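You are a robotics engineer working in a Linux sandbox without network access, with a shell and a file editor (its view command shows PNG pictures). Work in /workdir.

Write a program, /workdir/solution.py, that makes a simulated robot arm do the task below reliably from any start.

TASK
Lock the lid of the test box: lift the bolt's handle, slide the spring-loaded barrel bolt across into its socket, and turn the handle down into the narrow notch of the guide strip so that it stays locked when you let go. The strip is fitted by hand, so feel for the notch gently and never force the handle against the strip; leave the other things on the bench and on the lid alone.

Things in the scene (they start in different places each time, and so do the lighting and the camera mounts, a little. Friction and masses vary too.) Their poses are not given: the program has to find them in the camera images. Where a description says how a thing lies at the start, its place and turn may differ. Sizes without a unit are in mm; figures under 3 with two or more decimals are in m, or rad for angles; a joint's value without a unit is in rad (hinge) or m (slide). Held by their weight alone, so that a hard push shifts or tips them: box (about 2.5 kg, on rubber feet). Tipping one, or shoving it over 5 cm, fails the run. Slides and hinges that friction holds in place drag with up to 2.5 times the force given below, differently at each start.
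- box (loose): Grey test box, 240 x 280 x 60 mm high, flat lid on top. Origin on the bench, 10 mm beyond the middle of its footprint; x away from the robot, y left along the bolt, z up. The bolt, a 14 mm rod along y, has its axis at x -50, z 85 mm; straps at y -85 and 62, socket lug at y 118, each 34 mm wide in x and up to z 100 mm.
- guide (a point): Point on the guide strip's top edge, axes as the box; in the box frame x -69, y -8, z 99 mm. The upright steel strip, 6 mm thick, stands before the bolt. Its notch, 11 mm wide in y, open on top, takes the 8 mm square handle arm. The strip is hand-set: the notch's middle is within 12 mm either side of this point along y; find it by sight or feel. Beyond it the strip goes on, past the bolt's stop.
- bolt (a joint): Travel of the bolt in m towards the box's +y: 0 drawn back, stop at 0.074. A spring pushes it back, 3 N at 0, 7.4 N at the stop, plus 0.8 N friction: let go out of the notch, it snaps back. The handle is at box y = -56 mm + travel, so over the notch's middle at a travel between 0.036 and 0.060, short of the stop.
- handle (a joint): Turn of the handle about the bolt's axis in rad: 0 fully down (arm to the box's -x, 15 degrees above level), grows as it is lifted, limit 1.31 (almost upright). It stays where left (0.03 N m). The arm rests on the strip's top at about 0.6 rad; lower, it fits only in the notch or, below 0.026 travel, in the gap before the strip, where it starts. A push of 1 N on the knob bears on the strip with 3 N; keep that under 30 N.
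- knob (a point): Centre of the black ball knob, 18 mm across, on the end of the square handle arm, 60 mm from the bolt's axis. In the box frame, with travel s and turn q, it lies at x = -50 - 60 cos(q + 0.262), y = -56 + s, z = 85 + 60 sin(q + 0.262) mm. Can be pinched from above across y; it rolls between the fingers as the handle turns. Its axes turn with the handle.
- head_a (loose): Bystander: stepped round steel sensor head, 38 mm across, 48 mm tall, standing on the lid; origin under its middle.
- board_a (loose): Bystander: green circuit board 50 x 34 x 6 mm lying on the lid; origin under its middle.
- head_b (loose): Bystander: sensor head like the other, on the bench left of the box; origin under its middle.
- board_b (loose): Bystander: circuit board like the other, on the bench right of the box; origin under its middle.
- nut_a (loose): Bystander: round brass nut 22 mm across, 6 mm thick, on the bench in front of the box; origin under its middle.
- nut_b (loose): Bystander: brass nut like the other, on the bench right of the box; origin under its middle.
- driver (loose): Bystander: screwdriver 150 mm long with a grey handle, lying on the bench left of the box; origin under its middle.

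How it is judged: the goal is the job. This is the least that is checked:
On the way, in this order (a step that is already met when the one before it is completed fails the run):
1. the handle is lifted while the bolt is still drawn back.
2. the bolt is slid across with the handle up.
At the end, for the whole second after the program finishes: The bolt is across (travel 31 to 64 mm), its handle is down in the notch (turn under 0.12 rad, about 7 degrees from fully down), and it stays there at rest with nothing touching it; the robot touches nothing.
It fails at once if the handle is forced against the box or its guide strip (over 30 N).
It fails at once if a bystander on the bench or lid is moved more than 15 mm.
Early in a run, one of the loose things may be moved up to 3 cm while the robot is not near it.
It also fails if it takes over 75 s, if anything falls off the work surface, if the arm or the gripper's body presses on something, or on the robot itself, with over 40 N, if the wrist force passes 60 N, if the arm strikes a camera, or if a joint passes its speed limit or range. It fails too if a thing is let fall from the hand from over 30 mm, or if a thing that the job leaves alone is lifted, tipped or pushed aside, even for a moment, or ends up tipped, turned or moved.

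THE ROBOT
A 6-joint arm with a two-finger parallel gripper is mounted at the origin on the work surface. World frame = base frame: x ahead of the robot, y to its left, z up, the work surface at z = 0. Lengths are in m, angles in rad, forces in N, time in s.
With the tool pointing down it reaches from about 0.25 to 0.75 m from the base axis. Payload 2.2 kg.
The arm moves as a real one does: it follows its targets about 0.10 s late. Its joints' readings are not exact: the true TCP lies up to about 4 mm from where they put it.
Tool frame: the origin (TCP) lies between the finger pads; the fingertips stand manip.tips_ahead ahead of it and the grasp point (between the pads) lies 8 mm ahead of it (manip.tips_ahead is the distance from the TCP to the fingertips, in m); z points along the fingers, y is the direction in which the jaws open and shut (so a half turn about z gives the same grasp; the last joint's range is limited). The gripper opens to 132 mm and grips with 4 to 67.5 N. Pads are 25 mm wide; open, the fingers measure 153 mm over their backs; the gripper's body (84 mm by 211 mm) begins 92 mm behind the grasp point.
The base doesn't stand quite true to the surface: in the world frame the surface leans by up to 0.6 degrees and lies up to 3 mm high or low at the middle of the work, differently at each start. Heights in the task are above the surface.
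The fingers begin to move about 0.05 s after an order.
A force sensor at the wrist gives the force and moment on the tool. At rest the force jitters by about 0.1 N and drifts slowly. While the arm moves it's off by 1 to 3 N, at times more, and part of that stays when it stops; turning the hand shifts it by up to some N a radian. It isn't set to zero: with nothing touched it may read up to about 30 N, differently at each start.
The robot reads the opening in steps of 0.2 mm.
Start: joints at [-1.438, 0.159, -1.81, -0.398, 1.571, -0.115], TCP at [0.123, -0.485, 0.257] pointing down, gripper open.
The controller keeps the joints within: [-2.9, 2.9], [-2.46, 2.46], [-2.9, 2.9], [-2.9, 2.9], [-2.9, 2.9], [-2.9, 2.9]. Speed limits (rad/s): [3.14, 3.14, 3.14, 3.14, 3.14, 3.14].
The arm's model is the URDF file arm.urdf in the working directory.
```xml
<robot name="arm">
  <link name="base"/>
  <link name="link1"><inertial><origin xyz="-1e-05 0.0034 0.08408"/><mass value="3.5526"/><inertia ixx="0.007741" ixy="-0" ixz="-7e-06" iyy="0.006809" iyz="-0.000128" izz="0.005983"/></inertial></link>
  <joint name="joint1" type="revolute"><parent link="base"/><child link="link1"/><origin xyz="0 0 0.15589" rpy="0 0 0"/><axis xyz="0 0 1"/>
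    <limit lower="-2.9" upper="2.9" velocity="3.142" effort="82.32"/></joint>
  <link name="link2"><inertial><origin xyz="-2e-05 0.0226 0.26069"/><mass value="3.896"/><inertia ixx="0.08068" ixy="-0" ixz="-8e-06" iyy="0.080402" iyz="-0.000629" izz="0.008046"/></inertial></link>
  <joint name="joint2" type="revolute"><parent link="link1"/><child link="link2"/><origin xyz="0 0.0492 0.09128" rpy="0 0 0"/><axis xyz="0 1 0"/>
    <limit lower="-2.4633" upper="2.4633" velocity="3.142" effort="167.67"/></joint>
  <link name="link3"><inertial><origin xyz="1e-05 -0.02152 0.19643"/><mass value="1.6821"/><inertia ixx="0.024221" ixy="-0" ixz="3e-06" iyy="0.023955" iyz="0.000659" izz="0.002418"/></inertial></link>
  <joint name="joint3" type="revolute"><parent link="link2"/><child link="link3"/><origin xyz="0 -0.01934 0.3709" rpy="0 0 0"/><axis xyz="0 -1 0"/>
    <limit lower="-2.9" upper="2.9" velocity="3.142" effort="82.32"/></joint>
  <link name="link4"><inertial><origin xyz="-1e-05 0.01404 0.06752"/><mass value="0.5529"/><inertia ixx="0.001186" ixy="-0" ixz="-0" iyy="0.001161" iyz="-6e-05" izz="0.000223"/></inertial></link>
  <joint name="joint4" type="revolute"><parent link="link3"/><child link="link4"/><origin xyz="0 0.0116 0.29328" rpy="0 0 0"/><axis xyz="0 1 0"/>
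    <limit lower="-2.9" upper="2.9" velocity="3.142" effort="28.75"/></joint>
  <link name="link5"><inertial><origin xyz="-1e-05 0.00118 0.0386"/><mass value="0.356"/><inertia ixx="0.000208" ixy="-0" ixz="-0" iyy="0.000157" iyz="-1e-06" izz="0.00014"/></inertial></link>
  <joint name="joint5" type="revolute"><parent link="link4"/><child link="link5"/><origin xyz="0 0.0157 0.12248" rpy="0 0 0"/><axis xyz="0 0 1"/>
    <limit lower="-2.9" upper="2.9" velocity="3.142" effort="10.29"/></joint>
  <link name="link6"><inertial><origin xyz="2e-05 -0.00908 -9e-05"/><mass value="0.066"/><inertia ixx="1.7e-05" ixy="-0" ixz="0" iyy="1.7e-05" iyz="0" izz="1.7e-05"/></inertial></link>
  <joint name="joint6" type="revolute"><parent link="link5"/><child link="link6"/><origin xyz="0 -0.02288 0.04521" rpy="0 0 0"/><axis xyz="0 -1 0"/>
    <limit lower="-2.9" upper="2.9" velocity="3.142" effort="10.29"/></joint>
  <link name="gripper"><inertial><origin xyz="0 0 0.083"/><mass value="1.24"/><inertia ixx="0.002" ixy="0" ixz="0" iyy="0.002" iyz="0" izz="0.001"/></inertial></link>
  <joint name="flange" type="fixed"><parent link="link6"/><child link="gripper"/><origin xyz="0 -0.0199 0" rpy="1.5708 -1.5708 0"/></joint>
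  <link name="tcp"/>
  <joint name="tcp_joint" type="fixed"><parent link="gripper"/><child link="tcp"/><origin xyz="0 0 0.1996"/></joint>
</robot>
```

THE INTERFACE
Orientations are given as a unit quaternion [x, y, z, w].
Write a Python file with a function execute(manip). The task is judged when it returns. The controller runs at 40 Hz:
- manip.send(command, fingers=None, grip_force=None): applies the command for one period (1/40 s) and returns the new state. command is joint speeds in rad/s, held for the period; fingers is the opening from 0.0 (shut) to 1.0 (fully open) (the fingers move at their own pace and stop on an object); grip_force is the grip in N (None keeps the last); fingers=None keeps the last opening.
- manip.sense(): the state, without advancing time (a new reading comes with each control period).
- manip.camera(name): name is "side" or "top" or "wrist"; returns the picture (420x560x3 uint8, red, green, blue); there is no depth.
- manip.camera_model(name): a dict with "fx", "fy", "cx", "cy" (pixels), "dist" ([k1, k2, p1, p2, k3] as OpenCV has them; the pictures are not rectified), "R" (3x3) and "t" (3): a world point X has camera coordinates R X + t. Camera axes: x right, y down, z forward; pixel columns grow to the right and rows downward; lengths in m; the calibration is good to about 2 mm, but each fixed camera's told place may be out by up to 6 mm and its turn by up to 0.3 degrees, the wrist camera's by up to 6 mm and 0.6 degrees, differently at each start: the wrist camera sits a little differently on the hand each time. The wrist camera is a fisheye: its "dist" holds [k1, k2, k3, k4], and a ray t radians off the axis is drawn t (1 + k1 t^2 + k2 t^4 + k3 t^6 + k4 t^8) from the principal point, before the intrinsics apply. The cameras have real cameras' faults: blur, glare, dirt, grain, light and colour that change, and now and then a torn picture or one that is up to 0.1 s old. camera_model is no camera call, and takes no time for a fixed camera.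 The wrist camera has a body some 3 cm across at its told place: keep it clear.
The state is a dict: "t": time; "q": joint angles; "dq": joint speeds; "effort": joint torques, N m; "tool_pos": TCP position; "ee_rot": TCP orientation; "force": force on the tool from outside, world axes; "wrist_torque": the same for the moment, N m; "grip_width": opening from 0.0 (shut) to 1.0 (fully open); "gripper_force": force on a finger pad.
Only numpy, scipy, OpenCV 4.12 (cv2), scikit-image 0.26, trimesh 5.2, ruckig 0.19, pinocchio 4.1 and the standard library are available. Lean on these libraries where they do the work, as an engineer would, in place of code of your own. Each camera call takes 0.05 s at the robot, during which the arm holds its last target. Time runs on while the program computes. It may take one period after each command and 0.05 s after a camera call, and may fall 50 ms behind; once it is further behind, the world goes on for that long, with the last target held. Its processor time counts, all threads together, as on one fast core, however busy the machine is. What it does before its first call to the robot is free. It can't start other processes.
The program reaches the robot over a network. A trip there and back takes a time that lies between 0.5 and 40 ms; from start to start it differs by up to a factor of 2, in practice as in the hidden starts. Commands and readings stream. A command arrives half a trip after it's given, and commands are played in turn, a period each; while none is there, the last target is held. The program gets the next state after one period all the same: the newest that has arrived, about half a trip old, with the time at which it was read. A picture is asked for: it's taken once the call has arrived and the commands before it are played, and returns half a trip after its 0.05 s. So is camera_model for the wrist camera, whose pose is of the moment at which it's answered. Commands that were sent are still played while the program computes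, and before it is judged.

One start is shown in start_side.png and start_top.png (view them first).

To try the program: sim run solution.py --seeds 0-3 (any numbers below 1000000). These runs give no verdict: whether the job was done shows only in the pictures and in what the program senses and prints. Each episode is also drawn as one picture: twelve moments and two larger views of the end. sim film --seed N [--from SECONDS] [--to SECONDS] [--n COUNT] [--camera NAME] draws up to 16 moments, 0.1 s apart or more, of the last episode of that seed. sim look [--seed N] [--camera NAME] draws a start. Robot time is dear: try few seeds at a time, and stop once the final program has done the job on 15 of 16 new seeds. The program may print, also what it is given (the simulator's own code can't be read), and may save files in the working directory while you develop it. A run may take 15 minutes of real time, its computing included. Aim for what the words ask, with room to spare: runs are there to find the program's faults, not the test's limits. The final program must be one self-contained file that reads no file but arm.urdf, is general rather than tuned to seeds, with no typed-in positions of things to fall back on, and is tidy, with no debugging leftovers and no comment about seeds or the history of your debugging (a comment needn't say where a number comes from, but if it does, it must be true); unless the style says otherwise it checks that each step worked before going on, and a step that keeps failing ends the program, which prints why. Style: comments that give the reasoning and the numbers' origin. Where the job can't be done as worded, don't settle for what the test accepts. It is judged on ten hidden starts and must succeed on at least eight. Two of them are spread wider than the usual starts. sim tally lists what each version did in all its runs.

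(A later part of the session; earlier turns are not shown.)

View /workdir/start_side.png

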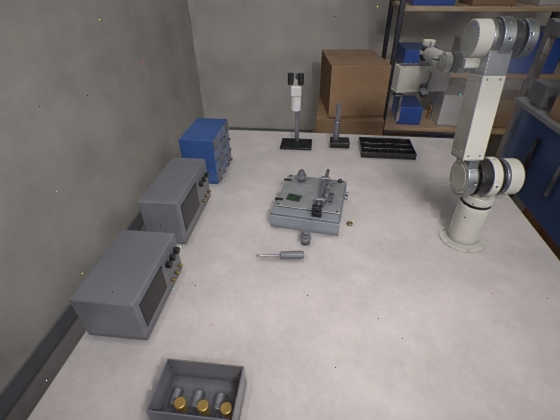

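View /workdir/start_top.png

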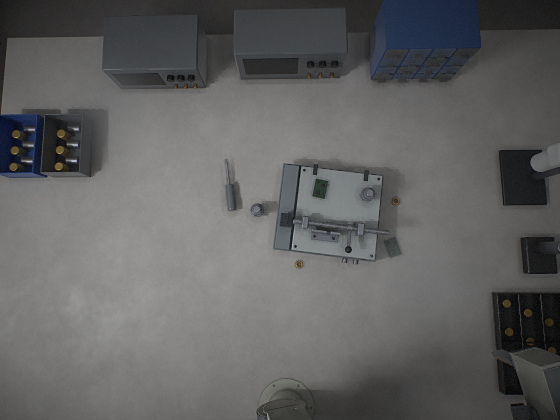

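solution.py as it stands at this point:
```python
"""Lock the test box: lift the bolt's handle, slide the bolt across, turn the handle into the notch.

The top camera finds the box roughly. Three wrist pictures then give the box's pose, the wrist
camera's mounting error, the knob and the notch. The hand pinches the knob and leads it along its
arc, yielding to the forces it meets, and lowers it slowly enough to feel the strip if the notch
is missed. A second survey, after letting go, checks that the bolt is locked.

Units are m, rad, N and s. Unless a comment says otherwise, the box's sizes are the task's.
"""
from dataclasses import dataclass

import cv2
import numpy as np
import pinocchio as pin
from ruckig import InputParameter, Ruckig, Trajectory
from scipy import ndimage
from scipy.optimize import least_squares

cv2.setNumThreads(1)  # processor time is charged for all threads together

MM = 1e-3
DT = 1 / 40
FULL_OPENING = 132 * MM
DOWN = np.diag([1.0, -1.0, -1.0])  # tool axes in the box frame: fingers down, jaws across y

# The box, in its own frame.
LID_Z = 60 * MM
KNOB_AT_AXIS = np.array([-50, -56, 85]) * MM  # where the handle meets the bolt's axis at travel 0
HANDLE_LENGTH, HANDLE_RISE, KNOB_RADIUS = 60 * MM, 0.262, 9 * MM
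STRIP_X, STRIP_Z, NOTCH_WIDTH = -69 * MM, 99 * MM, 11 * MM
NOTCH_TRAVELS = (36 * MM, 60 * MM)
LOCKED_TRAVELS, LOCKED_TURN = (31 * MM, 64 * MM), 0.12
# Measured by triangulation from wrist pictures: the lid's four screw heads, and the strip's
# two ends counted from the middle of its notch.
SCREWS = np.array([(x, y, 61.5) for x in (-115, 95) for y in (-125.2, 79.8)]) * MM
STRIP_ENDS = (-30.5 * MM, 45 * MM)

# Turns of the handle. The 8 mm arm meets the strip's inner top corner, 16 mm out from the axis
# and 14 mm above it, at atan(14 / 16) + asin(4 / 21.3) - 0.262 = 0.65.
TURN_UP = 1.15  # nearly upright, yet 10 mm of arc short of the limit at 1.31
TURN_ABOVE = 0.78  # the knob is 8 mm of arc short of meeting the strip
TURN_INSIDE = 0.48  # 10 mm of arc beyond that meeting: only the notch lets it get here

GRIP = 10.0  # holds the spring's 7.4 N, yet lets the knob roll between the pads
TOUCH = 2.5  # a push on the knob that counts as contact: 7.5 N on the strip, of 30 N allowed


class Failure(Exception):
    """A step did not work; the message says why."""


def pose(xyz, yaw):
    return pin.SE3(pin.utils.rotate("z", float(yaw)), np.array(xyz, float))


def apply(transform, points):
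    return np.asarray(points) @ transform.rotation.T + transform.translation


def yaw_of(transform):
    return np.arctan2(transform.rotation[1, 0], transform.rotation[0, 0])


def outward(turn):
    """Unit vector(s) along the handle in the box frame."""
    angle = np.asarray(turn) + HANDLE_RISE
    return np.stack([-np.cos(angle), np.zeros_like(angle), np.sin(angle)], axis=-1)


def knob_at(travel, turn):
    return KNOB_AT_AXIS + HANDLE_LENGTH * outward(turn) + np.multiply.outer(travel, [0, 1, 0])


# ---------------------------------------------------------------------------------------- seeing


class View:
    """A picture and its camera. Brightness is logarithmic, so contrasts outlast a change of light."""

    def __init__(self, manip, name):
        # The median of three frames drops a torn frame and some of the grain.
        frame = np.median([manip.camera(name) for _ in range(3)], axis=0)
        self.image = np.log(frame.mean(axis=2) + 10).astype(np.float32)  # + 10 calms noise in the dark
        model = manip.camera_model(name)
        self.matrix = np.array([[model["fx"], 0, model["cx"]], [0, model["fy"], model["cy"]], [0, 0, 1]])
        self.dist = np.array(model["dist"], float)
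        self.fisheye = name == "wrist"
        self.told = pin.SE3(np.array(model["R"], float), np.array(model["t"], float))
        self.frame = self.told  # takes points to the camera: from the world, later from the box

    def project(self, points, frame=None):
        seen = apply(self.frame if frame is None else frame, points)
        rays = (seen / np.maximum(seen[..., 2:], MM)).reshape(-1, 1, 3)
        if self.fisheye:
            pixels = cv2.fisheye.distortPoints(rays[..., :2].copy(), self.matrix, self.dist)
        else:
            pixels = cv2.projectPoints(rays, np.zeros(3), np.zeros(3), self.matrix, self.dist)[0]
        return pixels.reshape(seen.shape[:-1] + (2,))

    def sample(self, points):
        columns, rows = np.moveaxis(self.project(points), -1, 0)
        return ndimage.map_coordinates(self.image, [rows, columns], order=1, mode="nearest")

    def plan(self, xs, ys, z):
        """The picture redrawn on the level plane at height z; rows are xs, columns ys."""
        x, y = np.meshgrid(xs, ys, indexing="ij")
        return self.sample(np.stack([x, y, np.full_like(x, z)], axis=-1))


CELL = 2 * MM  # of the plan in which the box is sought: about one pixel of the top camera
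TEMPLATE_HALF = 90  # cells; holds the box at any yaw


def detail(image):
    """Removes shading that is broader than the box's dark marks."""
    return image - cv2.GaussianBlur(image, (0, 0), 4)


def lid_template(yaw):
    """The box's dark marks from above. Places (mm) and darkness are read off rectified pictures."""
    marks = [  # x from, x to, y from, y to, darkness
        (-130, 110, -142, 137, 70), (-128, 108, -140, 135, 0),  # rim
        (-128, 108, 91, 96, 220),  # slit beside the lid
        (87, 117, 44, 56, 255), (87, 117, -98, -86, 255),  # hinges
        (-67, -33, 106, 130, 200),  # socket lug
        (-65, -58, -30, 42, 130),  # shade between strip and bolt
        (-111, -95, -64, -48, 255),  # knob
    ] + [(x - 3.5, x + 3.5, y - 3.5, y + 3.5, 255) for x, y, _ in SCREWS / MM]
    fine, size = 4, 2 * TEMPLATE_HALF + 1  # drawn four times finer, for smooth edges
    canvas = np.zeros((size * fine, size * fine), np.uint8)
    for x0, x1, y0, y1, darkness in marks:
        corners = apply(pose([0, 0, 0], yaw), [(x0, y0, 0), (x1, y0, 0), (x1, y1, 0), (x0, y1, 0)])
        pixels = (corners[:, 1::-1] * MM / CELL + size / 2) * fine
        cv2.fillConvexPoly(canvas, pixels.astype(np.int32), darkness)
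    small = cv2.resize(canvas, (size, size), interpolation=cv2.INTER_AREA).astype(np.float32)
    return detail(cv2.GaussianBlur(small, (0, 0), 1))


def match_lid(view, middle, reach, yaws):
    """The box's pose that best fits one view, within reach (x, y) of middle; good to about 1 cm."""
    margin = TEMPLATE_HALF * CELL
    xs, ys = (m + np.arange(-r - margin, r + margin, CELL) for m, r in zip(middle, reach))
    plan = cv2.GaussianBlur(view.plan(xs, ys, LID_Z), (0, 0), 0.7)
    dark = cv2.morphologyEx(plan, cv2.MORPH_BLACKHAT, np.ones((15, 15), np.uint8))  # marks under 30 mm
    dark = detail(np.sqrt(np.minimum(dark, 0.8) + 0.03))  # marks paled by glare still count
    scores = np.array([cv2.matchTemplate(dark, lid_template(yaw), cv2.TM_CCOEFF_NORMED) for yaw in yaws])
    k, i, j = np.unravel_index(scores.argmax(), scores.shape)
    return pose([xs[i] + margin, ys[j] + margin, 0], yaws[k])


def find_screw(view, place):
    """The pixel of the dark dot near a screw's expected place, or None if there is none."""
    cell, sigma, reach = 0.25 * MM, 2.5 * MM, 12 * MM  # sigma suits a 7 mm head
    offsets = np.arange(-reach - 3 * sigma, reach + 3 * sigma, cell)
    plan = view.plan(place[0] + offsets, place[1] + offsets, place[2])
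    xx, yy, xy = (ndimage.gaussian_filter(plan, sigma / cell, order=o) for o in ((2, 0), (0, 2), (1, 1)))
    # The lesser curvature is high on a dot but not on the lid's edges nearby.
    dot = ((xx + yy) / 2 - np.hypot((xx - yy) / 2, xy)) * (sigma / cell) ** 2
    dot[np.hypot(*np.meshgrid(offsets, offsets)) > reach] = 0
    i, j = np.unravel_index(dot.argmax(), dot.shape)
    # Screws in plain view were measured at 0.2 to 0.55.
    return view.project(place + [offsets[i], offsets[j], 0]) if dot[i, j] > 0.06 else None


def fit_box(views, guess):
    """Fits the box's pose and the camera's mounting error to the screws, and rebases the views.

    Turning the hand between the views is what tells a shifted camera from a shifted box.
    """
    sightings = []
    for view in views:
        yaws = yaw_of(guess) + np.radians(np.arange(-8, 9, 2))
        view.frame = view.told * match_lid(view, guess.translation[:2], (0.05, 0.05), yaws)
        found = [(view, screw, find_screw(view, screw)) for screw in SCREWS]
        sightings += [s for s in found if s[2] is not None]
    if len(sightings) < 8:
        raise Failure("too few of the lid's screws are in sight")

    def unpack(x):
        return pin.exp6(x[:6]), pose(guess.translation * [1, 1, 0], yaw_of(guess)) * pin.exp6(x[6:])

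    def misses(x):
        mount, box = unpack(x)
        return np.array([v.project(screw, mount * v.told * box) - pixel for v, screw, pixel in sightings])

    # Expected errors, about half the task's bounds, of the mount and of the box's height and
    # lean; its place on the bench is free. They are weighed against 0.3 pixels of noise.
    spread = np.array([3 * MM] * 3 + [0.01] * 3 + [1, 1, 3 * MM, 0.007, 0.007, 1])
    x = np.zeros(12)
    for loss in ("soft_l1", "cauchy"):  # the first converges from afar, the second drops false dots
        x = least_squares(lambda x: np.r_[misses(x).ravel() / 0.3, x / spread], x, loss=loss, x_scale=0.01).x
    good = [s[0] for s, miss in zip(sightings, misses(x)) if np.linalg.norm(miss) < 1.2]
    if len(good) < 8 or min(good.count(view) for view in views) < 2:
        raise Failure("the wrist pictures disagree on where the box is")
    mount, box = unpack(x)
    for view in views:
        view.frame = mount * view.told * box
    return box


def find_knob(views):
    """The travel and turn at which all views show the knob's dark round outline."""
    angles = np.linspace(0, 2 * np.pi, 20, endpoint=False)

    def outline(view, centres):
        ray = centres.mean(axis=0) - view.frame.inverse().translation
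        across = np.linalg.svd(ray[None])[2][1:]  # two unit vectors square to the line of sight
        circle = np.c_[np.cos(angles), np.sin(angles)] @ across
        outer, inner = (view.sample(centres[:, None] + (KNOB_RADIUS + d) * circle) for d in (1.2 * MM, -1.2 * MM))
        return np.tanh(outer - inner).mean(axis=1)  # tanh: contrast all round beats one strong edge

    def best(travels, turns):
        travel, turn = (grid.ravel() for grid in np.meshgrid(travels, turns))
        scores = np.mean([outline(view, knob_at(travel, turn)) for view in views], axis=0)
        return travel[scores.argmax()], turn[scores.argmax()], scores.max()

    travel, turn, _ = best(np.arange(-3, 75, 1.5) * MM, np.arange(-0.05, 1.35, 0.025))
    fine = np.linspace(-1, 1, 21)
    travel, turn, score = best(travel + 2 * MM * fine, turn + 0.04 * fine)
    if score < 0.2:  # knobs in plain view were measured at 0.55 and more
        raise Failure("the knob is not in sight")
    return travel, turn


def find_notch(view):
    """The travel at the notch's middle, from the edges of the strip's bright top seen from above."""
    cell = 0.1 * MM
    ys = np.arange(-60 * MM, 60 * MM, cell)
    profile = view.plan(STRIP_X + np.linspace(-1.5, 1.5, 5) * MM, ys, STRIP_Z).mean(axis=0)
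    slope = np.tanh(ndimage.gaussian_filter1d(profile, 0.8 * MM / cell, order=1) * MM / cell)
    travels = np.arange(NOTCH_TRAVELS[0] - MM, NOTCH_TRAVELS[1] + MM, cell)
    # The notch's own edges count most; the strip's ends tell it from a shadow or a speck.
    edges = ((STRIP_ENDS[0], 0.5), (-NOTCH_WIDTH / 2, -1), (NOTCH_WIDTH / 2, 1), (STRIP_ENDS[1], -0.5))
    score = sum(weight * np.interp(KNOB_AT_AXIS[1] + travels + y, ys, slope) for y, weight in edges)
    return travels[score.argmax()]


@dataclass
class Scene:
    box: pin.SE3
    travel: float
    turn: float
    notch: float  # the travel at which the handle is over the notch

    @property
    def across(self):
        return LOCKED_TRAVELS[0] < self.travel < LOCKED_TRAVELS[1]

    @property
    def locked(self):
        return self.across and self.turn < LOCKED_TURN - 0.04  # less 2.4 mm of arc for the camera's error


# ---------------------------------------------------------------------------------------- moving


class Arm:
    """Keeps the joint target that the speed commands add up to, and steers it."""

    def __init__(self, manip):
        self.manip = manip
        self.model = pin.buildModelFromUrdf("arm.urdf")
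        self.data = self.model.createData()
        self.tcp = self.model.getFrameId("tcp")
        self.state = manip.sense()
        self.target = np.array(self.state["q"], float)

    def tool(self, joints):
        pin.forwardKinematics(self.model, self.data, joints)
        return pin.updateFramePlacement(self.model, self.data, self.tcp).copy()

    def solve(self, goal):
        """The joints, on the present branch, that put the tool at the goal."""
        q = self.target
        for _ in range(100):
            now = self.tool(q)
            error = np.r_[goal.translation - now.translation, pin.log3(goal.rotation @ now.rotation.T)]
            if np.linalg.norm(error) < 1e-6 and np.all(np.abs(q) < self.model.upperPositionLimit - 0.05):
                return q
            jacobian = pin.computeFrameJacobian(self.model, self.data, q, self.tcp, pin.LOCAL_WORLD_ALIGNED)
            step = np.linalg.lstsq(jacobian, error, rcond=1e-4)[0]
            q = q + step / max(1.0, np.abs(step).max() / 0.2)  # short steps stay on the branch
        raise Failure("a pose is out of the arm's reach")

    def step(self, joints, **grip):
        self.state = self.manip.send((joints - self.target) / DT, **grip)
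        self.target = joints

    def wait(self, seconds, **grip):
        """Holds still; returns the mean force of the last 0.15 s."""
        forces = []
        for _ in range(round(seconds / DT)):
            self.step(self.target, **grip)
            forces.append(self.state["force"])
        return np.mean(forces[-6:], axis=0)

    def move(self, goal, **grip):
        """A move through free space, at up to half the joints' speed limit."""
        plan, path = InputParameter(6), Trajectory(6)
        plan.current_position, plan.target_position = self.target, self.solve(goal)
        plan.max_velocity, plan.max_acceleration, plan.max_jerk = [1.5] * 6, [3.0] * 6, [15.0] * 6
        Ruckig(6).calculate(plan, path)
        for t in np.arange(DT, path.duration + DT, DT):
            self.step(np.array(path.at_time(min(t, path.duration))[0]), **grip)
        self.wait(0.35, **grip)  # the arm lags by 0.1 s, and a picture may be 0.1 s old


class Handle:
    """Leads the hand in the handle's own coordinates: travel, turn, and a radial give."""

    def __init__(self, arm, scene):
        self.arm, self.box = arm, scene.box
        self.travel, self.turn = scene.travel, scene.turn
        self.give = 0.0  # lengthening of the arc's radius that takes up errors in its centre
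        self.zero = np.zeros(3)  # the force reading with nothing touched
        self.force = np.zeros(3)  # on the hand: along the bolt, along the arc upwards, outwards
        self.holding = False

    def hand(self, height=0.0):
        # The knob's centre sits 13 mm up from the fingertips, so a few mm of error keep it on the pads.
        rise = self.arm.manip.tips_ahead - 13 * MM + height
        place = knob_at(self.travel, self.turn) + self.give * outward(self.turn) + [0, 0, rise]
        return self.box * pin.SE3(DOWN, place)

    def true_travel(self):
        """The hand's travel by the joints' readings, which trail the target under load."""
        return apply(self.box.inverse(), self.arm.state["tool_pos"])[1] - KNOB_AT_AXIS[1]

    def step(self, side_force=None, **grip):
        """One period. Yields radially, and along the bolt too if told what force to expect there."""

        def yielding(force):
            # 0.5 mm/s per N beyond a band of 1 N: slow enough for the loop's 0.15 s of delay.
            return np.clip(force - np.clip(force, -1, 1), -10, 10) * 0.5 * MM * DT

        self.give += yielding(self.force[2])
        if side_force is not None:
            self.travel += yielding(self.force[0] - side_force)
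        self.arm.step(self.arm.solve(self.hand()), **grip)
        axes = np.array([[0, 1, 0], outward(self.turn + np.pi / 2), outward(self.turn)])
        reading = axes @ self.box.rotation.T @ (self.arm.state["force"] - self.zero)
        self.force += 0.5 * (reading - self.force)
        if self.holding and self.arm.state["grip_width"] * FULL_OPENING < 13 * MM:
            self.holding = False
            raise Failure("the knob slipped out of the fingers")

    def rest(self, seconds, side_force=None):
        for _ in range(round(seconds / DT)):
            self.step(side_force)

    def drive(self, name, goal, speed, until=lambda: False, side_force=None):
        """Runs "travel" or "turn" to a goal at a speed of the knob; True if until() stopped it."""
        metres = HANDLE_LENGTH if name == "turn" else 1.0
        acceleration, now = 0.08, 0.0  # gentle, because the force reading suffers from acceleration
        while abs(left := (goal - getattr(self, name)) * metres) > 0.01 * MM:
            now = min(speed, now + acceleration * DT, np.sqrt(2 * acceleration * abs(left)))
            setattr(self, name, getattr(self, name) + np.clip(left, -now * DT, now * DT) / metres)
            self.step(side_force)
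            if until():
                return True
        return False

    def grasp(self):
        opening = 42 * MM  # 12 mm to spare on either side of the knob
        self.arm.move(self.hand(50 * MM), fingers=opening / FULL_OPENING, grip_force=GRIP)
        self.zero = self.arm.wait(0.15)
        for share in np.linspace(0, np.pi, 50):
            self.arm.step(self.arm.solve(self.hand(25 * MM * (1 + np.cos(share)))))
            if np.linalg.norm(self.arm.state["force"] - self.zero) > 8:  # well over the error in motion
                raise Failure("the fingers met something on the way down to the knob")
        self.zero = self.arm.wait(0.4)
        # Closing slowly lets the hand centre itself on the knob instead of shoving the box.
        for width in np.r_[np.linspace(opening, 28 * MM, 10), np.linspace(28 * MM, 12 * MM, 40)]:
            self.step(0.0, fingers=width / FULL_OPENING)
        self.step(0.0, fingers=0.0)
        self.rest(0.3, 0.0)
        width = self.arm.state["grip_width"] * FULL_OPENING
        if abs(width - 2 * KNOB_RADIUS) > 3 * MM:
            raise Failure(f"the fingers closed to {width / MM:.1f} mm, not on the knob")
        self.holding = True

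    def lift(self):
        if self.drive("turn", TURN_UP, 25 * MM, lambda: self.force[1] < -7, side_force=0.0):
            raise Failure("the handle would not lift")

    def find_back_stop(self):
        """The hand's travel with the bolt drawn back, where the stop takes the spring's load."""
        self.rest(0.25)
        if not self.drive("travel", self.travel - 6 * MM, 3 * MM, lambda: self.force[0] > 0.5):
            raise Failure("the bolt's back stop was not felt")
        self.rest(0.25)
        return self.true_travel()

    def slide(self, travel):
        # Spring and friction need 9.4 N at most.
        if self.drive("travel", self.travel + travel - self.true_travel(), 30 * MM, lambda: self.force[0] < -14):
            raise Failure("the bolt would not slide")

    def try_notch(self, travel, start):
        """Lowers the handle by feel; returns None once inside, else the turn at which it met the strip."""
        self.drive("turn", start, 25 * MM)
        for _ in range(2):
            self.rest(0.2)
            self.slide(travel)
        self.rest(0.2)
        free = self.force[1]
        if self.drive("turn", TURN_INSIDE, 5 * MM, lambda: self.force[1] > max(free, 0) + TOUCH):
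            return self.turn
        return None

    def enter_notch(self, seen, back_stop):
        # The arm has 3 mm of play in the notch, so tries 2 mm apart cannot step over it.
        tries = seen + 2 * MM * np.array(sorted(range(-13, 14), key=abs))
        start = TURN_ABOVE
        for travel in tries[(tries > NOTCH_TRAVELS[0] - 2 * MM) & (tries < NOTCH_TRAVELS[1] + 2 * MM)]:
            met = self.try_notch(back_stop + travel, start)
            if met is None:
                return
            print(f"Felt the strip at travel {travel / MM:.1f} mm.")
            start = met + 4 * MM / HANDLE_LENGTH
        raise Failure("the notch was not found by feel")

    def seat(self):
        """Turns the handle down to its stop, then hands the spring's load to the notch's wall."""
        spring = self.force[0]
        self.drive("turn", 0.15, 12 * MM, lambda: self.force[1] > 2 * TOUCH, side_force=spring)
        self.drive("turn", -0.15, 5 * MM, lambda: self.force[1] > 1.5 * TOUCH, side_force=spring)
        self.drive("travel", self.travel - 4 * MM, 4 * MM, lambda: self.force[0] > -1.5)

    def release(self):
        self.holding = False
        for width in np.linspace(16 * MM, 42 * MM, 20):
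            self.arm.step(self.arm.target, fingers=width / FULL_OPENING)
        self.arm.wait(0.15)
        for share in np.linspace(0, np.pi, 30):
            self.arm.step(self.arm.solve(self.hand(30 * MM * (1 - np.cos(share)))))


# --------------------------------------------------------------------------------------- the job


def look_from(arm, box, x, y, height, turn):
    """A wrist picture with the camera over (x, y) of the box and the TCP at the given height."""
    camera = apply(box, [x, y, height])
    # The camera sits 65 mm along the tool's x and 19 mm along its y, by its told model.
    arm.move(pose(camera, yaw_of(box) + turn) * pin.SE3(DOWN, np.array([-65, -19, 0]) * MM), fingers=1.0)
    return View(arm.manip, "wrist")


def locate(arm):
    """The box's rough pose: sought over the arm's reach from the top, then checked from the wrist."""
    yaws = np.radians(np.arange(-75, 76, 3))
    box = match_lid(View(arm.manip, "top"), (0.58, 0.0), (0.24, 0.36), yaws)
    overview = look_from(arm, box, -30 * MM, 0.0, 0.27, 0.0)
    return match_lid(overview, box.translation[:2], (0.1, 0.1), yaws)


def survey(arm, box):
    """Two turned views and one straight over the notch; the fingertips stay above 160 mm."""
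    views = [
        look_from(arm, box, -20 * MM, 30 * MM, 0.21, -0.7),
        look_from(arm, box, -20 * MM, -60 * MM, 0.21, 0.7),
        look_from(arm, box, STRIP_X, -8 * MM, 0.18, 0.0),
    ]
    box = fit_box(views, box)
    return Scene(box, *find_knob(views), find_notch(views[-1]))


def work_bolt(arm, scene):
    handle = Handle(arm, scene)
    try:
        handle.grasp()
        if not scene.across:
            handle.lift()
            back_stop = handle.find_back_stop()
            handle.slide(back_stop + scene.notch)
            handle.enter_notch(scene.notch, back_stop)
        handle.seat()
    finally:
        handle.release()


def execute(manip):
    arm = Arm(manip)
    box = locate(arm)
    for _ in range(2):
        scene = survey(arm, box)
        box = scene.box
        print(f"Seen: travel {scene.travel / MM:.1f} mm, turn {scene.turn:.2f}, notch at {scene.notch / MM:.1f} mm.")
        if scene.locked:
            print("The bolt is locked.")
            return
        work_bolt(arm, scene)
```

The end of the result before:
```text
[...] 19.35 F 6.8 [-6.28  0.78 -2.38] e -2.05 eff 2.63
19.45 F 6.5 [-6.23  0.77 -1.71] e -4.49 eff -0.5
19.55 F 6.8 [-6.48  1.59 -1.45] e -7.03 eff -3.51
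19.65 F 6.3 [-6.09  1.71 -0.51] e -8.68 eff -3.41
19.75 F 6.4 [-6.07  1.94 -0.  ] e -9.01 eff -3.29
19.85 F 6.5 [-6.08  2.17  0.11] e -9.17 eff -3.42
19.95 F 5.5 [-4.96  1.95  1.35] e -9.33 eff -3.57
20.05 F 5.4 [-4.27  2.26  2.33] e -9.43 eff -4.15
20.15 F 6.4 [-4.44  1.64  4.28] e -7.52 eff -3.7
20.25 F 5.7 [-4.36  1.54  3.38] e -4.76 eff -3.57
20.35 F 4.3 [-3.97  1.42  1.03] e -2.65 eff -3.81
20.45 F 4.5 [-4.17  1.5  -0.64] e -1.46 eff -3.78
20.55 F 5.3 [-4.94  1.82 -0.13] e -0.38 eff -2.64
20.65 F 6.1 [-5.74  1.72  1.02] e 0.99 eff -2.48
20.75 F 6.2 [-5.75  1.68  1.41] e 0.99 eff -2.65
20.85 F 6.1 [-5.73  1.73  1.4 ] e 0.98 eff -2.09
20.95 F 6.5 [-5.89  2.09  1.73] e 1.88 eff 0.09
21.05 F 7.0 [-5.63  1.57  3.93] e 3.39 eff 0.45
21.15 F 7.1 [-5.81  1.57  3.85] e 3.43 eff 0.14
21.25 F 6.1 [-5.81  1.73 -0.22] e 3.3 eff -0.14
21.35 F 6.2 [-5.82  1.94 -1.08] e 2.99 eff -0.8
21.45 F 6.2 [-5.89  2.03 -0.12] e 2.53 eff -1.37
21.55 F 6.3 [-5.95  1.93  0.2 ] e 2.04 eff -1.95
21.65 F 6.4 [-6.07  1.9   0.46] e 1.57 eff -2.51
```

```bash
cd /workdir; cat > dev/jsim.py <<'E'
import numpy as np
def sim(kp,ki,kick,frozen,des,net=1,Kp=1100,Ki=4600,Kd=80,Fc=5.2,J=1.2):
    q=v=0;I=Fc;trim=0;cmd=[0]*8;Q=[0]*8;E=[];h=.001;sg=1;ext=0;D=[0]*8;ff=0
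    for k,d in enumerate(des):
        D.append(d);e=D[-6]-Q[-1-net];trim+=ki*e/40
        if sg*(d-ext)>0:ext=d
        elif sg*(d-ext)<-.0002:sg=-sg;ext=d;trim+=sg*kick*frozen(k)
        cmd.append(d+trim+kp*e)
        for i in range(25):
            r=cmd[-3]+(cmd[-2]-cmd[-3])*i/25
            if not frozen(k):I+=Ki*(cmd[-5]+(cmd[-4]-cmd[-5])*i/25-q)*h
            t=Kp*(r-q)-Kd*v+I;f=Fc*(1+.22*np.exp(-(v/.004)**2));vv=v+t/J*h;v=np.sign(vv)*max(0,abs(vv)-f/J*h);q+=v*h
        Q.append(q);E.append(D[-5]-q)
    return np.array(E)*1e3
t=np.arange(240)/40
C={'slowrev':.010*(t-t*t/4),'rev':np.interp(t,[0,1,1.3,2,6],[0,.05,.05,.03,.03]),'revslow':np.interp(t,[0,1,1.3,6],[0,.05,.05,.04]),'tiny':np.interp(t,[0,1,1.3,6],[0,.05,.05,.048])}
for kp,ki,kick in((0,0,0),(0,2,0),(0,3,0),(.5,3,0),(.5,5,0),(.8,5,0),(0,3,.006),(.5,3,.005),(.5,4,.007)):
    s=''
    for fr in(1,0):
        for n,d in C.items():
            e=np.abs([sim(kp,ki,kick,lambda k:fr,d,net) for net in(0,2)]);s+=' %4.1f/%3.1f'%(e[:,45:].max(),e[:,-80:].max())
        s+=' |'
    print((kp,ki,kick),'\t',s)
E
python3 dev/jsim.py
```

```text
(0, 0, 0) 	  10.0/10.0 10.0/9.7  9.5/9.5  1.7/1.7 |  3.7/0.5  6.3/0.2  2.9/0.5  1.6/0.4 |
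(0, 2, 0) 	   5.8/2.5  8.8/0.2  4.5/1.0  2.8/1.6 |  3.2/1.6  6.2/2.1  3.0/0.8  2.3/2.1 |
(0, 3, 0) 	   4.7/0.9  8.0/1.3  3.9/0.5  2.7/1.6 |  3.0/0.9  5.6/3.0  3.5/3.4  3.0/3.0 |
(0.5, 3, 0) 	   4.3/1.0  6.5/0.5  3.6/0.6  2.5/1.5 |  2.3/1.3  4.6/1.5  2.6/0.8  2.2/1.7 |
(0.5, 5, 0) 	   3.2/0.9  5.7/1.0  3.1/0.7  2.4/0.5 |  2.4/1.1  5.3/2.6  3.1/3.0  2.8/2.7 |
(0.8, 5, 0) 	   2.9/1.2  5.2/1.0  3.0/0.7  2.3/0.6 |  2.2/1.3  4.9/2.1  2.7/2.6  2.5/2.2 |
(0, 3, 0.006) 	   2.5/0.9  3.9/1.3  2.9/0.6  2.3/1.1 |  3.0/0.9  5.6/3.0  3.5/3.4  3.0/3.0 |
(0.5, 3, 0.005) 	   2.7/0.9  3.8/0.5  2.7/0.6  2.2/0.5 |  2.3/1.3  4.6/1.5  2.6/0.8  2.2/1.7 |
(0.5, 4, 0.007) 	   1.7/0.9  2.1/0.9  2.2/0.6  2.2/1.1 |  2.2/1.1  4.5/2.0  2.6/2.1  2.3/2.2 |
```

```bash
cd /workdir; cat > dev/fit2.py <<'E'
import numpy as np,pickle
np.set_printoptions(precision=2,suppress=True,linewidth=200)
A=np.load('data/ident.npy');n=len(A)
def dl(x,d):return np.interp(np.arange(len(x))-d,np.arange(len(x)),x)
C=[]
for j in range(6):
    q=A[:,7+j];best=[]
    for d in np.arange(0,6,.5):
      for d2 in np.arange(0,6,.5):
        e=dl(A[:,1+j],d)-q;e2=dl(A[:,1+j],d2)-q;X=np.c_[np.ones(n),e,np.cumsum(e2)/40,np.gradient(q)*40,q-q[0],np.arange(n)]
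        c,r=np.linalg.lstsq(X,A[:,13+j],rcond=None)[:2];best.append((np.sqrt(r[0]/n).round(3),d,d2,c[1:4],-c[5]*40/c[2]))
    C.append(min(best,key=lambda b:b[0]));print(j,C[-1])
log=pickle.load(open('data/run_45048.pkl','rb'))[0];B=np.array([l[1:] for l in log]);n=len(B)
I=[];E=[]
for j in(0,1,3):
    _,d,d2,c,off=C[j];q=B[:,12+j];I.append(B[:,24+j]-c[0]*(dl(B[:,18+j],d)-q)-c[2]*np.gradient(q)*40);E.append(np.cumsum(dl(B[:,18+j],d2)-q-off)/40*c[1])
I=np.array(I).T;E=np.array(E).T
for i in range(0,n-10,10):print(round(B[i,0],2),'F %.1f'%np.linalg.norm(B[i:i+10,4:7],axis=1).mean(),B[i:i+10,4:7].mean(0).round(1),'\tdI',I[i+10]-I[i],'\texp',E[i+10]-E[i])
E
python3 dev/fit2.py
```

```text
0 (np.float64(0.245), np.float64(1.5), np.float64(5.5), array([1336.51, 4568.29,  -78.18]), np.float64(3.689588007566292e-06))
1 (np.float64(0.336), np.float64(1.5), np.float64(4.5), array([2475.48, 9345.27, -137.17]), np.float64(0.000747085895693191))
2 (np.float64(0.066), np.float64(1.5), np.float64(1.0), array([ 775.82, 4659.47,  -54.64]), np.float64(-0.0010475096195877226))
3 (np.float64(0.037), np.float64(2.5), np.float64(0.0), array([ 220.29, 1644.71,  -14.11]), np.float64(0.0003654695332300364))
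4 (np.float64(0.032), np.float64(2.5), np.float64(0.5), array([ 219.66, 1593.99,  -12.29]), np.float64(-6.486116397890983e-08))
5 (np.float64(0.039), np.float64(2.5), np.float64(0.5), array([ 217.67, 1587.87,  -11.84]), np.float64(2.7143081935750316e-06))
11.7 F 0.0 [-0.  0. -0.] 	dI [ 1.33 -0.64  0.09] 	exp [ 1.29 -0.63  0.09]
11.95 F 0.1 [-0.  0. -0.] 	dI [ 1.3  -0.7   0.07] 	exp [ 1.29 -0.64  0.09]
12.2 F 0.1 [-0.  0. -0.] 	dI [ 1.32 -0.65  0.09] 	exp [ 1.29 -0.63  0.09]
12.45 F 2.9 [2.7 0.5 0.8] 	dI [ 0.9  -0.66  0.04] 	exp [ 0.59 -0.65  0.02]
12.7 F 4.8 [4.2 0.8 2.1] 	dI [-0.06 -1.3  -0.1 ] 	exp [-0.42 -1.45 -0.11]
12.95 F 4.4 [3.6 0.7 2.5] 	dI [ 0.   -3.16 -0.23] 	exp [ 0.06 -3.15 -0.19]
13.2 F 2.0 [1.6 0.9 0.6] 	dI [ 0.27 -5.13  0.78] 	exp [ 0.25 -5.06  0.81]
13.45 F 4.8 [-1.5 -1.1 -4. ] 	dI [ 0.25 -4.38  2.37] 	exp [ 0.03 -5.56  5.88]
13.7 F 5.2 [-2.8 -1.4 -3.9] 	dI [ 0.54 -3.04  0.26] 	exp [ 0.04 -2.98  5.54]
13.95 F 3.4 [ 0.5 -2.2  2.2] 	dI [ 0.68 -1.32 -0.36] 	exp [-0.37  0.14  3.64]
14.2 F 3.4 [ 1.9 -2.   1.9] 	dI [-0.21 -0.12 -0.13] 	exp [-1.47  0.69  3.36]
14.45 F 3.4 [ 2.5 -2.   1.2] 	dI [-0.53 -0.16 -0.05] 	exp [-1.64  0.2   3.17]
14.7 F 3.2 [ 2.3 -2.1  0.5] 	dI [-0.25  0.47  0.01] 	exp [-1.39  0.27  2.95]
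14.95 F 5.4 [ 1.  -1.5 -4.8] 	dI [-0.09  4.77 -0.16] 	exp [-1.39  4.23  2.51]
15.2 F 6.4 [ 2.1 -1.4 -3.1] 	dI [-0.08  8.11  0.05] 	exp [-1.48 10.2   2.07]
15.45 F 6.0 [ 3.7 -1.7  4.4] 	dI [-0.08  4.13  0.19] 	exp [-1.53  7.84  2.47]
15.7 F 6.2 [ 2.3 -1.6  5.5] 	dI [ 0.06  2.92 -0.02] 	exp [-0.71  4.1   1.78]
15.95 F 5.9 [ 0.8 -1.4  5.6] 	dI [0.11 1.12 0.28] 	exp [0.41 1.99 0.86]
16.2 F 5.4 [-0.1 -0.1  5.4] 	dI [-0.06 -0.66  0.4 ] 	exp [ 0.17 -0.74  0.94]
16.45 F 5.4 [-0.5  0.3  5.4] 	dI [-0.87 -1.52  0.15] 	exp [-1.22 -2.16  0.71]
16.7 F 4.8 [-1.1  0.3  4.6] 	dI [-2.77 -3.39  0.03] 	exp [-2.72 -3.42  0.47]
16.95 F 3.8 [-0.6  0.5  3.6] 	dI [-3.61 -4.28 -0.24] 	exp [-3.8  -4.15  0.13]
17.2 F 6.4 [4.4 0.6 4.6] 	dI [-2.31 -2.79 -0.31] 	exp [-3.15 -4.8  -0.26]
17.45 F 7.1 [5.6 0.7 3.4] 	dI [ 0.02 -1.16 -0.5 ] 	exp [-2.23 -7.48 -0.71]
17.7 F 11.7 [  0.5   1.7 -11.2] 	dI [  3.28 -10.01  -3.01] 	exp [ 3.62 -9.02 -3.21]
17.95 F 11.4 [ -4.7  -0.6 -10.3] 	dI [ 6.48 -2.9  -0.58] 	exp [ 3.32 -1.18 -2.74]
18.2 F 7.4 [-5.2 -0.8 -5.1] 	dI [2.18 0.65 0.36] 	exp [-0.69  2.74 -0.97]
18.45 F 6.1 [-5.4 -1.  -2.5] 	dI [0.06 0.08 0.05] 	exp [-1.5   4.05 -0.33]
18.7 F 6.1 [-5.5 -1.4 -2. ] 	dI [ 0.08 -0.1   0.11] 	exp [-0.99  4.32  0.02]
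18.95 F 6.2 [-5.9 -1.1 -1.7] 	dI [ 0.05  0.11 -0.01] 	exp [0.4  4.33 0.23]
19.2 F 6.9 [-6.3  0.7 -2.6] 	dI [ 0.25  0.33 -0.03] 	exp [-1.49  4.52 -0.65]
19.45 F 6.6 [-6.3  1.4 -1.2] 	dI [ 1.32 -0.06  0.09] 	exp [-7.49  5.61 -0.8 ]
19.7 F 6.3 [-5.9  2.1  0.2] 	dI [ 0.18 -0.05  0.05] 	exp [-9.38  6.37 -0.84]
19.95 F 5.7 [-4.5  2.   2.8] 	dI [-6.89  4.61  1.09] 	exp [-8.87  6.5   0.1 ]
20.2 F 5.0 [-4.1  1.5  1.9] 	dI [-5.11  4.15  0.75] 	exp [-3.46  3.68  0.81]
20.45 F 5.4 [-5.   1.7  0.1] 	dI [-1.04  0.82  0.19] 	exp [-0.28  1.37  0.62]
20.7 F 6.2 [-5.8  1.7  1.4] 	dI [ 0.02 -0.08 -0.07] 	exp [1.19 0.07 0.53]
20.95 F 6.9 [-5.7  1.7  3.3] 	dI [-0.43  0.49  0.07] 	exp [ 3.4  -2.51  0.52]
21.2 F 6.2 [-5.9  1.8 -0.4] 	dI [-0.04 -0.17 -0.46] 	exp [ 3.56 -3.12 -0.16]
21.45 F 6.3 [-6.   2.   0.3] 	dI [ 0.18 -0.01 -0.03] 	exp [ 2.33 -2.83 -0.89]
21.7 F 6.5 [-6.1  2.1  1.1] 	dI [0.18 0.01 0.02] 	exp [ 0.98 -2.51 -0.86]
21.95 F 6.1 [-5.7  2.   0.7] 	dI [ 0.19  0.07 -0.07] 	exp [ 0.34 -2.52 -0.92]
22.2 F 5.6 [-5.2  2.   0.2] 	dI [-0.02  0.04 -0.01] 	exp [ 0.5  -2.97 -0.99]
22.45 F 5.8 [-5.3  2.2 -0.1] 	dI [0.03 0.06 0.04] 	exp [ 0.44 -3.14 -0.96]
22.7 F 5.7 [-5.2  2.2 -1. ] 	dI [ 0.01  0.02 -0.05] 	exp [ 0.3  -3.1  -1.02]
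22.95 F 5.6 [-4.8  2.4 -1.8] 	dI [ 0.06  0.07 -0.02] 	exp [ 0.04 -2.63 -1.09]
23.2 F 5.7 [-4.5  2.5 -2.4] 	dI [ 0.06 -0.02 -0.01] 	exp [-0.17 -1.33 -1.14]
23.45 F 5.8 [-4.3  2.4 -3.1] 	dI [ 0.   -0.08  0.02] 	exp [-0.35  0.74 -1.17]
23.7 F 5.5 [-3.9  2.3 -3.1] 	dI [ 0.03 -0.03 -0.01] 	exp [-0.48  3.62 -1.21]
23.95 F 5.9 [-3.7  2.3 -3.9] 	dI [ 0.04 -0.13 -0.01] 	exp [-0.66  6.89 -1.21]
24.2 F 5.5 [-3.4  2.1 -3.7] 	dI [ 0.05 -0.04 -0.02] 	exp [-0.77 10.91 -1.27]
24.45 F 5.8 [-3.3  2.1 -4.3] 	dI [ 0.04 -0.08  0.  ] 	exp [-0.96 15.22 -1.28]
24.7 F 5.3 [-2.7  2.3  0.3] 	dI [-0.62  9.01 -0.56] 	exp [-0.58 16.1  -1.43]
24.95 F 6.0 [-1.6  2.5  5.1] 	dI [-0.09  5.94 -0.27] 	exp [ 0.53  9.02 -2.23]
25.2 F 4.2 [-1.6  2.4  3. ] 	dI [-0.1   3.8  -0.18] 	exp [ 0.26  2.55 -2.01]
25.45 F 3.1 [-1.4  2.4  1.2] 	dI [-0.3   0.43  0.03] 	exp [ 0.03 -0.31 -1.86]
25.7 F 2.7 [-1.1  2.4 -0.5] 	dI [-0.41 -0.15  0.07] 	exp [-0.09 -0.84 -1.86]
25.95 F 2.8 [-0.6  2.  -1.7] 	dI [-0.33 -0.16  0.01] 	exp [ 0.   -0.86 -1.92]
26.2 F 2.8 [-0.6  2.2 -1.6] 	dI [-0.12 -0.   -0.01] 	exp [ 0.18 -0.83 -2.  ]
26.45 F 2.6 [-0.9  2.2 -1.1] 	dI [0.08 0.02 0.23] 	exp [ 0.31 -0.6  -1.16]
26.7 F 2.7 [-1.4  2.1 -0.8] 	dI [ 0.22 -0.09 -0.01] 	exp [ 0.33 -0.3  -0.83]
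26.95 F 2.9 [-1.9  2.1 -0.5] 	dI [0.22 0.08 0.01] 	exp [ 0.32 -0.31 -0.82]
27.2 F 2.8 [-2.1  1.9 -0.3] 	dI [0.14 0.03 0.01] 	exp [ 0.26 -0.37 -0.83]
27.45 F 2.8 [-2.3  1.6 -0.2] 	dI [ 0.11 -0.01  0.  ] 	exp [ 0.2  -0.4  -0.83]
27.7 F 3.2 [-2.7  1.8 -0.1] 	dI [ 0.08 -0.02 -0.  ] 	exp [ 0.16 -0.42 -0.84]
27.95 F 3.3 [-2.7  1.8 -0.1] 	dI [ 0.05 -0.    0.01] 	exp [ 0.13 -0.44 -0.84]
28.2 F 3.6 [-2.6  2.4  0.3] 	dI [ 0.02 -0.12  0.05] 	exp [ 0.1  -0.28 -0.79]
```

```bash
cd /workdir; cat > dev/newhandle.py <<'E'
class Handle:
    """Leads the hand in the handle's own coordinates: the bolt's travel and the handle's turn.

    The arm's joints stick: on reversing they were measured to fall up to 5 mm behind at the hand,
    and under the spring's load they stay there. So the travel is trimmed by the joints' readings,
    the arc's radius yields to force, and progress is judged by where the hand is, not its target.
    """

    def __init__(self, arm, scene):
        self.arm, self.box = arm, scene.box
        self.travel, self.turn = scene.travel, scene.turn  # targets
        # The knob's centre sits 13 mm up from the fingertips, so a few mm of error keep it on the pads.
        self.rise = np.array([0, 0, arm.manip.tips_ahead - 13 * MM])
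        self.give = 0.0  # added to the arc's radius
        self.trim = 0.0  # added to the travel
        self.sent = deque([self.travel] * 5, maxlen=5)  # the readings are about five periods behind
        self.zero = np.zeros(3)  # the force reading with nothing touched
        self.force = np.zeros(3)  # on the hand: along the bolt, up the arc, out along the handle
        self.holding = False

    def hand(self, height=0.0):
        place = knob_at(self.travel + self.trim, self.turn) + self.give * outward(self.turn)
        return self.box * pin.SE3(DOWN, place + self.rise + [0, 0, height])

    def reached(self):
        """The hand's travel and turn by the joints' readings."""
        x, y, z = apply(self.box.inverse(), self.arm.state["tool_pos"]) - self.rise - KNOB_AT_AXIS
        return y, np.arctan2(z, -x) - HANDLE_RISE

    def step(self, side_force=None, **grip):
        """One period. The travel keeps to its target or, given a side force, yields to keep that."""
        side, _, radial = self.force
        # A soft spring (GIVE), lagging by 0.5 s to stay stable with the loop's 0.15 s of delay.
        # It leans on the knob with 1 N, since pulling up would take weight off the box's feet.
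        self.give += (GIVE * (radial - LEAN) - self.give) * DT / GLAG
        if side_force is None:
            self.trim += KI * (self.sent[0] - self.reached()[0]) * DT
        else:
            excess = side - side_force
            self.trim += 0.6 * MM * (excess - np.clip(excess, -0.7, 0.7)) * DT
        self.trim = np.clip(self.trim, -8 * MM, 8 * MM)
        self.sent.append(self.travel)
        self.arm.step(self.arm.solve(self.hand()), **grip)
        turn = self.reached()[1]
        axes = np.array([[0, 1, 0], outward(turn + np.pi / 2), outward(turn)])
        reading = axes @ self.box.rotation.T @ (self.arm.state["force"] - self.zero)
        self.force += 0.6 * (reading - self.force)
        if self.holding and self.arm.state["grip_width"] * FULL_OPENING < 13 * MM:
            self.holding = False
            raise Failure("the knob slipped out of the fingers")

    def rest(self, seconds, side_force=None):
        for _ in range(round(seconds / DT)):
            self.step(side_force)

    def drive(self, name, goal, speed, until=lambda: False, side_force=None):
        """Runs "travel" or "turn" to a goal at a speed of the knob; True if until() stopped it."""
        metres = HANDLE_LENGTH if name == "turn" else 1.0
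        acceleration, now = ACC, 0.0  # joints that reverse slowly fall less far behind
        while abs(left := (goal - getattr(self, name)) * metres) > 0.01 * MM:
            now = min(speed, now + acceleration * DT, np.sqrt(2 * acceleration * abs(left)))
            setattr(self, name, getattr(self, name) + np.clip(left, -now * DT, now * DT) / metres)
            self.step(side_force)
            if until():
                return True
        return False

    def rebase(self):
        """Makes the present travel the target, without moving the hand; returns it."""
        travel = self.reached()[0]
        self.trim += self.travel - travel
        self.travel = travel
        self.sent.extend([travel] * 5)
        return travel

    def grasp(self):
        opening = 42 * MM  # 12 mm to spare on either side of the knob
        self.arm.move(self.hand(50 * MM), fingers=opening / FULL_OPENING, grip_force=GRIP)
        self.zero = self.arm.wait(0.15)
        for phase in np.linspace(0, np.pi, 50):
            self.arm.step(self.arm.solve(self.hand(25 * MM * (1 + np.cos(phase)))))
            if np.linalg.norm(self.arm.state["force"] - self.zero) > 8:  # well over the error in motion
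                raise Failure("the fingers met something on the way down to the knob")
        self.zero = self.arm.wait(0.4)
        # Closing slowly lets the hand centre itself on the knob instead of shoving the box.
        for width in np.r_[np.linspace(opening, 28 * MM, 10), np.linspace(28 * MM, 12 * MM, 40)]:
            self.step(0.0, fingers=width / FULL_OPENING)
        self.step(0.0, fingers=0.0)
        self.rest(0.3, 0.0)
        width = self.arm.state["grip_width"] * FULL_OPENING
        if abs(width - 2 * KNOB_RADIUS) > 3 * MM:
            raise Failure(f"the fingers closed to {width / MM:.1f} mm, not on the knob")
        self.holding = True

    def lift(self):
        """Lifts the handle; returns the hand's travel with the bolt drawn back."""
        unloaded = []

        def jammed():
            unloaded.append((abs(self.force[0]), self.reached()[0]))
            return self.force[1] < -7

        if self.drive("turn", TURN_UP, VLIFT, jammed, side_force=0.0) or self.reached()[1] < TURN_ABOVE:
            raise Failure("the handle would not lift")
        # Whenever the hand carries none of the spring's 3 N, the bolt is on its back stop.
        load, travel = np.transpose(unloaded)
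        return np.median(travel[load <= np.percentile(load, 30)])

    def slide(self, travel):
        self.rebase()
        # Spring and friction need 9.4 N at most.
        if self.drive("travel", travel, VSLIDE, lambda: self.force[0] < -14):
            raise Failure("the bolt would not slide")

    def enter_notch(self, lowest, highest):
        """Lowers the handle; if it meets the strip, feels along it between the two travels."""
        drags = []
        def above():
            drags.append(self.force[1])
            return self.reached()[1] < TURN_ABOVE
        self.drive("turn", TURN_INSIDE, VLOW, above)
        free = np.clip(np.median(drags[-30:]), 0, 3)
        seen = self.travel
        stops = [min(seen + 4 * MM, highest), max(seen - 4 * MM, lowest), lowest, highest]
        touching = False
        deadline = self.arm.state["t"] + 25
        while self.reached()[1] > TURN_INSIDE:
            if not stops or self.arm.state["t"] > deadline:
                raise Failure("the notch was not found by feel")
            push = self.force[1] - free
            touching = push > (TOUCH / 2 if touching else TOUCH)
            if touching:
                self.travel += np.clip(stops[0] - self.travel, -VFEEL * DT, VFEEL * DT)
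                if abs(stops[0] - self.travel) < 0.01 * MM:
                    stops.pop(0)
                self.turn += 2 * MM * max(push - 1.5 * TOUCH, 0) * DT / HANDLE_LENGTH
            else:
                self.turn -= VDOWN * DT / HANDLE_LENGTH
            self.step()
        return free

    def seat(self, free=1.5):
        """Turns the handle down to its stop, then hands the spring's load to the notch's wall."""
        spring = self.force[0]
        def stopped():
            return self.force[1] > free + TOUCH
        self.drive("turn", 0.1, 10 * MM, lambda: self.force[1] > free + 2 * TOUCH, side_force=spring)
        self.drive("turn", -0.2, 5 * MM, stopped, side_force=spring)
        self.rebase()
        self.drive("travel", self.travel - 4 * MM, 4 * MM, lambda: self.force[0] > -2)

    def release(self):
        self.holding = False
        for width in np.linspace(16 * MM, 42 * MM, 20):
            self.arm.step(self.arm.target, fingers=width / FULL_OPENING)
        self.arm.wait(0.15)
        for phase in np.linspace(0, np.pi, 30):
            self.arm.step(self.arm.solve(self.hand(30 * MM * (1 - np.cos(phase)))))
E
cat > dev/fake.py <<'E'
import sys;sys.path.insert(0,'.')
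import numpy as np,solution as S,collections,types
from multiprocessing import Pool
from solution import pin,MM
S.deque=collections.deque;exec(open('dev/newhandle.py').read(),S.__dict__)
Kp=np.array([1340,2500,1240,400,380,380.]);Kd=np.array([78,137,55,14,12,12.]);Ki=np.array([4570,9340,4660,1640,1590,1590.]);Fc=np.array([5.3,11,5.2,1.55,.6,.68]);Jm=np.array([1.5,2.5,1,.2,.12,.1])
class Fake:
    tips_ahead=.019
    def __init__(s,seed,miss):
        r=s.r=np.random.default_rng(seed);s.box=S.pose([r.uniform(.5,.72),r.uniform(-.2,.2),0],r.uniform(-.6,.6));s.s=0;s.a=r.uniform(.05,.25);s.n=r.uniform(.036,.06)
        s.mode=seed%3;s.net=r.integers(0,2);s.fa=r.uniform(.5,1.3);s.fs=r.uniform(.8,2);s.K=r.uniform(8e3,25e3)
        s.q=np.array([0,.15,-1.9,-.5,1.57,0]);s.t=0;s.F=np.zeros(3);s.out=[s.state()];s.arm=S.Arm(s)
        s.scene=S.Scene(s.box*S.pose(r.normal(0,.001,3)*[1,.3,1],r.normal(0,.004)),0,s.a+r.normal(0,.015),s.n+miss*r.uniform(-1,1))
        s.h=S.Handle(s.arm,s.scene);s.q=s.arm.target=s.arm.solve(s.h.hand());s.cmd=[s.q.copy()]*8;s.v=np.zeros(6);s.I=Fc*r.choice([-1,1],6)*.9;s.out=[s.state()]*3
        s.off=None;s.pk=np.zeros(4);s.Ff=0;s.arm.state=s.state()
    def state(s):
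        p=s.arm.tool(s.q).translation if hasattr(s,'arm') else 0
        return dict(t=s.t,q=s.q.copy(),tool_pos=p,force=s.F+s.r.normal(0,.25,3),grip_width=17/132)
    def sense(s):return s.out[-1]
    def send(s,v,**k):
        s.cmd.append(s.cmd[-1]+v/40);A=s.arm;c=s.cmd;N=25;h=.001;R=s.box.rotation
        J=R.T@pin.computeFrameJacobian(A.model,A.data,s.q,A.tcp,pin.LOCAL_WORLD_ALIGNED)[:3];p0=S.apply(s.box.inverse(),A.tool(s.q).translation);q0=s.q.copy()
        fr=[0,s.Ff>5,s.Ff>2][s.mode];n=s.net
        for i in range(N):
            an=s.a+.262;o=np.array([-np.cos(an),0,np.sin(an)]);tg=np.array([np.sin(an),0,np.cos(an)]);kn=S.KNOB_AT_AXIS+.06*o;kn[1]+=s.s
            p=p0+J@(s.q-q0)
            if s.off is None:s.off=p-kn
            d=p-s.off-kn;f=s.K*d;ft=f@tg
            da=np.sign(ft)*max(abs(ft)-s.fa,0)/s.K/.06;inn=abs(s.s-s.n)<=.0015001;gap=s.s<s.n-.0345
            lo=0 if inn or gap else .65;a=max(s.a+da,lo) if s.a>=lo else s.a+da;ns=3*max(-ft-s.fa,0) if lo>0 and a==lo else 0;s.a=a
            fy=f[1]-3-59.5*s.s;ds=np.sign(fy)*max(abs(fy)-s.fs-.4*ns,0)/s.K;x=max(s.s+ds,0)
            if s.a<.6499:x=np.clip(x,s.n-.0015,s.n+.0015) if inn else min(x,s.n-.0346)
            s.s=x
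            an=s.a+.262;kn=S.KNOB_AT_AXIS+.06*np.array([-np.cos(an),0,np.sin(an)]);kn[1]+=s.s;f=s.K*(p-s.off-kn)
            m=np.hypot(f[0],f[2])
            if m>2*S.GRIP:s.off[[0,2]]+=f[[0,2]]*(1-2*S.GRIP/m)/s.K
            s.pk=np.maximum(s.pk,[ns,f[2],abs(f@o),abs(f[1])])
            r=c[-3-n]+(c[-2-n]-c[-3-n])*i/N
            if not fr:s.I+=Ki*(c[-6-n]+(c[-5-n]-c[-6-n])*i/N-s.q)*h
            t=Kp*(r-s.q)-Kd*s.v+s.I-J.T@f;fc=Fc*(1+.22*np.exp(-(s.v/.004)**2));vv=s.v+t/Jm*h;s.v=np.sign(vv)*np.maximum(0,abs(vv)-fc/Jm*h);s.q=s.q+s.v*h
        s.F=-R@f;s.Ff+=.2*(np.linalg.norm(f)-s.Ff);s.t+=.025;s.out.append(s.state());return s.out[-1]
def one(a):
    seed,miss,P=a;S.__dict__.update(P);f=Fake(seed,miss);h=f.h;ok=1
    try:
        h.rest(.5,0.);b=h.lift();h.slide(b+f.scene.notch);free=h.enter_notch(b+.034,b+.062);e=f.s-f.n;h.seat(free)
    except S.Failure as x:ok=0;e=0;print(seed,x)
    return [ok and f.a<.05,f.t,*f.pk,abs(e)*1e3]
BASE=dict(GIVE=.8*MM,LEAN=1,GLAG=.5,KI=3,ACC=.03,VLIFT=.018,VSLIDE=.02,VLOW=.012,VFEEL=.003,VDOWN=.004,GRIP=8,TOUCH=2.5,TURN_ABOVE=.8,TURN_INSIDE=.5)
def test(miss=0,n=24,**k):
    R=np.array(POOL.map(one,[(i,miss,{**BASE,**k}) for i in range(n)]),float)
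    print(miss,k,'ok',R[:,0].sum(),'touched',(R[:,2]>0).sum(),'[t strip up rad side e] mean',R[:,1:].mean(0).round(1),'max',R[:,1:].max(0).round(1),flush=True);return R
if __name__=='__main__':
    POOL=Pool(4);exec(sys.argv[1])
E
export OMP_NUM_THREADS=1 OPENBLAS_NUM_THREADS=1; time python3 dev/fake.py "test();test(GIVE=0);test(GIVE=.4*MM);test(GIVE=.4*MM,GLAG=.2);test(GIVE=.25*MM,GLAG=.05);test(GIVE=1.5*MM,GLAG=1);test(KI=0);test(KI=2);test(KI=4.5);test(.008)"
```

```text
0 {} ok 24.0 touched 0 [t strip up rad side e] mean [19.2  0.   9.3 12.4  7.3  0.5] max [20.7  0.  15.6 16.1  8.1  1.1]
0 {'GIVE': 0} ok 24.0 touched 0 [t strip up rad side e] mean [19.3  0.  13.2 16.   7.5  0.4] max [20.4  0.  16.  16.4  9.9  0.7]
0 {'GIVE': 0.0004} ok 24.0 touched 0 [t strip up rad side e] mean [19.2  0.  11.5 14.1  7.4  0.4] max [20.7  0.  14.3 16.1  9.8  0.8]
0 {'GIVE': 0.0004, 'GLAG': 0.2} ok 24.0 touched 0 [t strip up rad side e] mean [19.3  0.   9.  12.1  7.3  0.4] max [20.7  0.  13.3 16.1  8.1  0.8]
0 {'GIVE': 0.00025, 'GLAG': 0.05} ok 24.0 touched 0 [t strip up rad side e] mean [19.2  0.   9.1 12.5  7.3  0.4] max [20.7  0.  15.4 16.1  8.1  1.1]
0 {'GIVE': 0.0015, 'GLAG': 1} ok 24.0 touched 0 [t strip up rad side e] mean [19.2  0.   9.3 12.5  7.3  0.4] max [20.7  0.  16.  16.1  8.1  1.1]
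0 {'KI': 0} ok 22.0 touched 12 [t strip up rad side e] mean [23.2 10.2  9.3 12.4  8.8  0.7] max [36.9 25.7 15.7 16.1 14.7  1.5]
0 {'KI': 2} ok 24.0 touched 0 [t strip up rad side e] mean [19.2  0.   9.3 12.3  7.3  0.5] max [20.7  0.  15.7 16.1  8.1  1.1]
0 {'KI': 4.5} ok 24.0 touched 0 [t strip up rad side e] mean [19.2  0.   9.3 12.4  7.3  0.4] max [20.6  0.  15.6 16.1  8.1  0.8]
0.008 {} ok 24.0 touched 18 [t strip up rad side e] mean [23.1 18.1  9.7 12.6 15.5  0.9] max [32.1 42.5 16.  16.2 62.7  1.5]
8 the notch was not found by feel
23 the notch was not found by feel

real	0m56.:00s
user	3m37.584s
sys	0m0.302s
```

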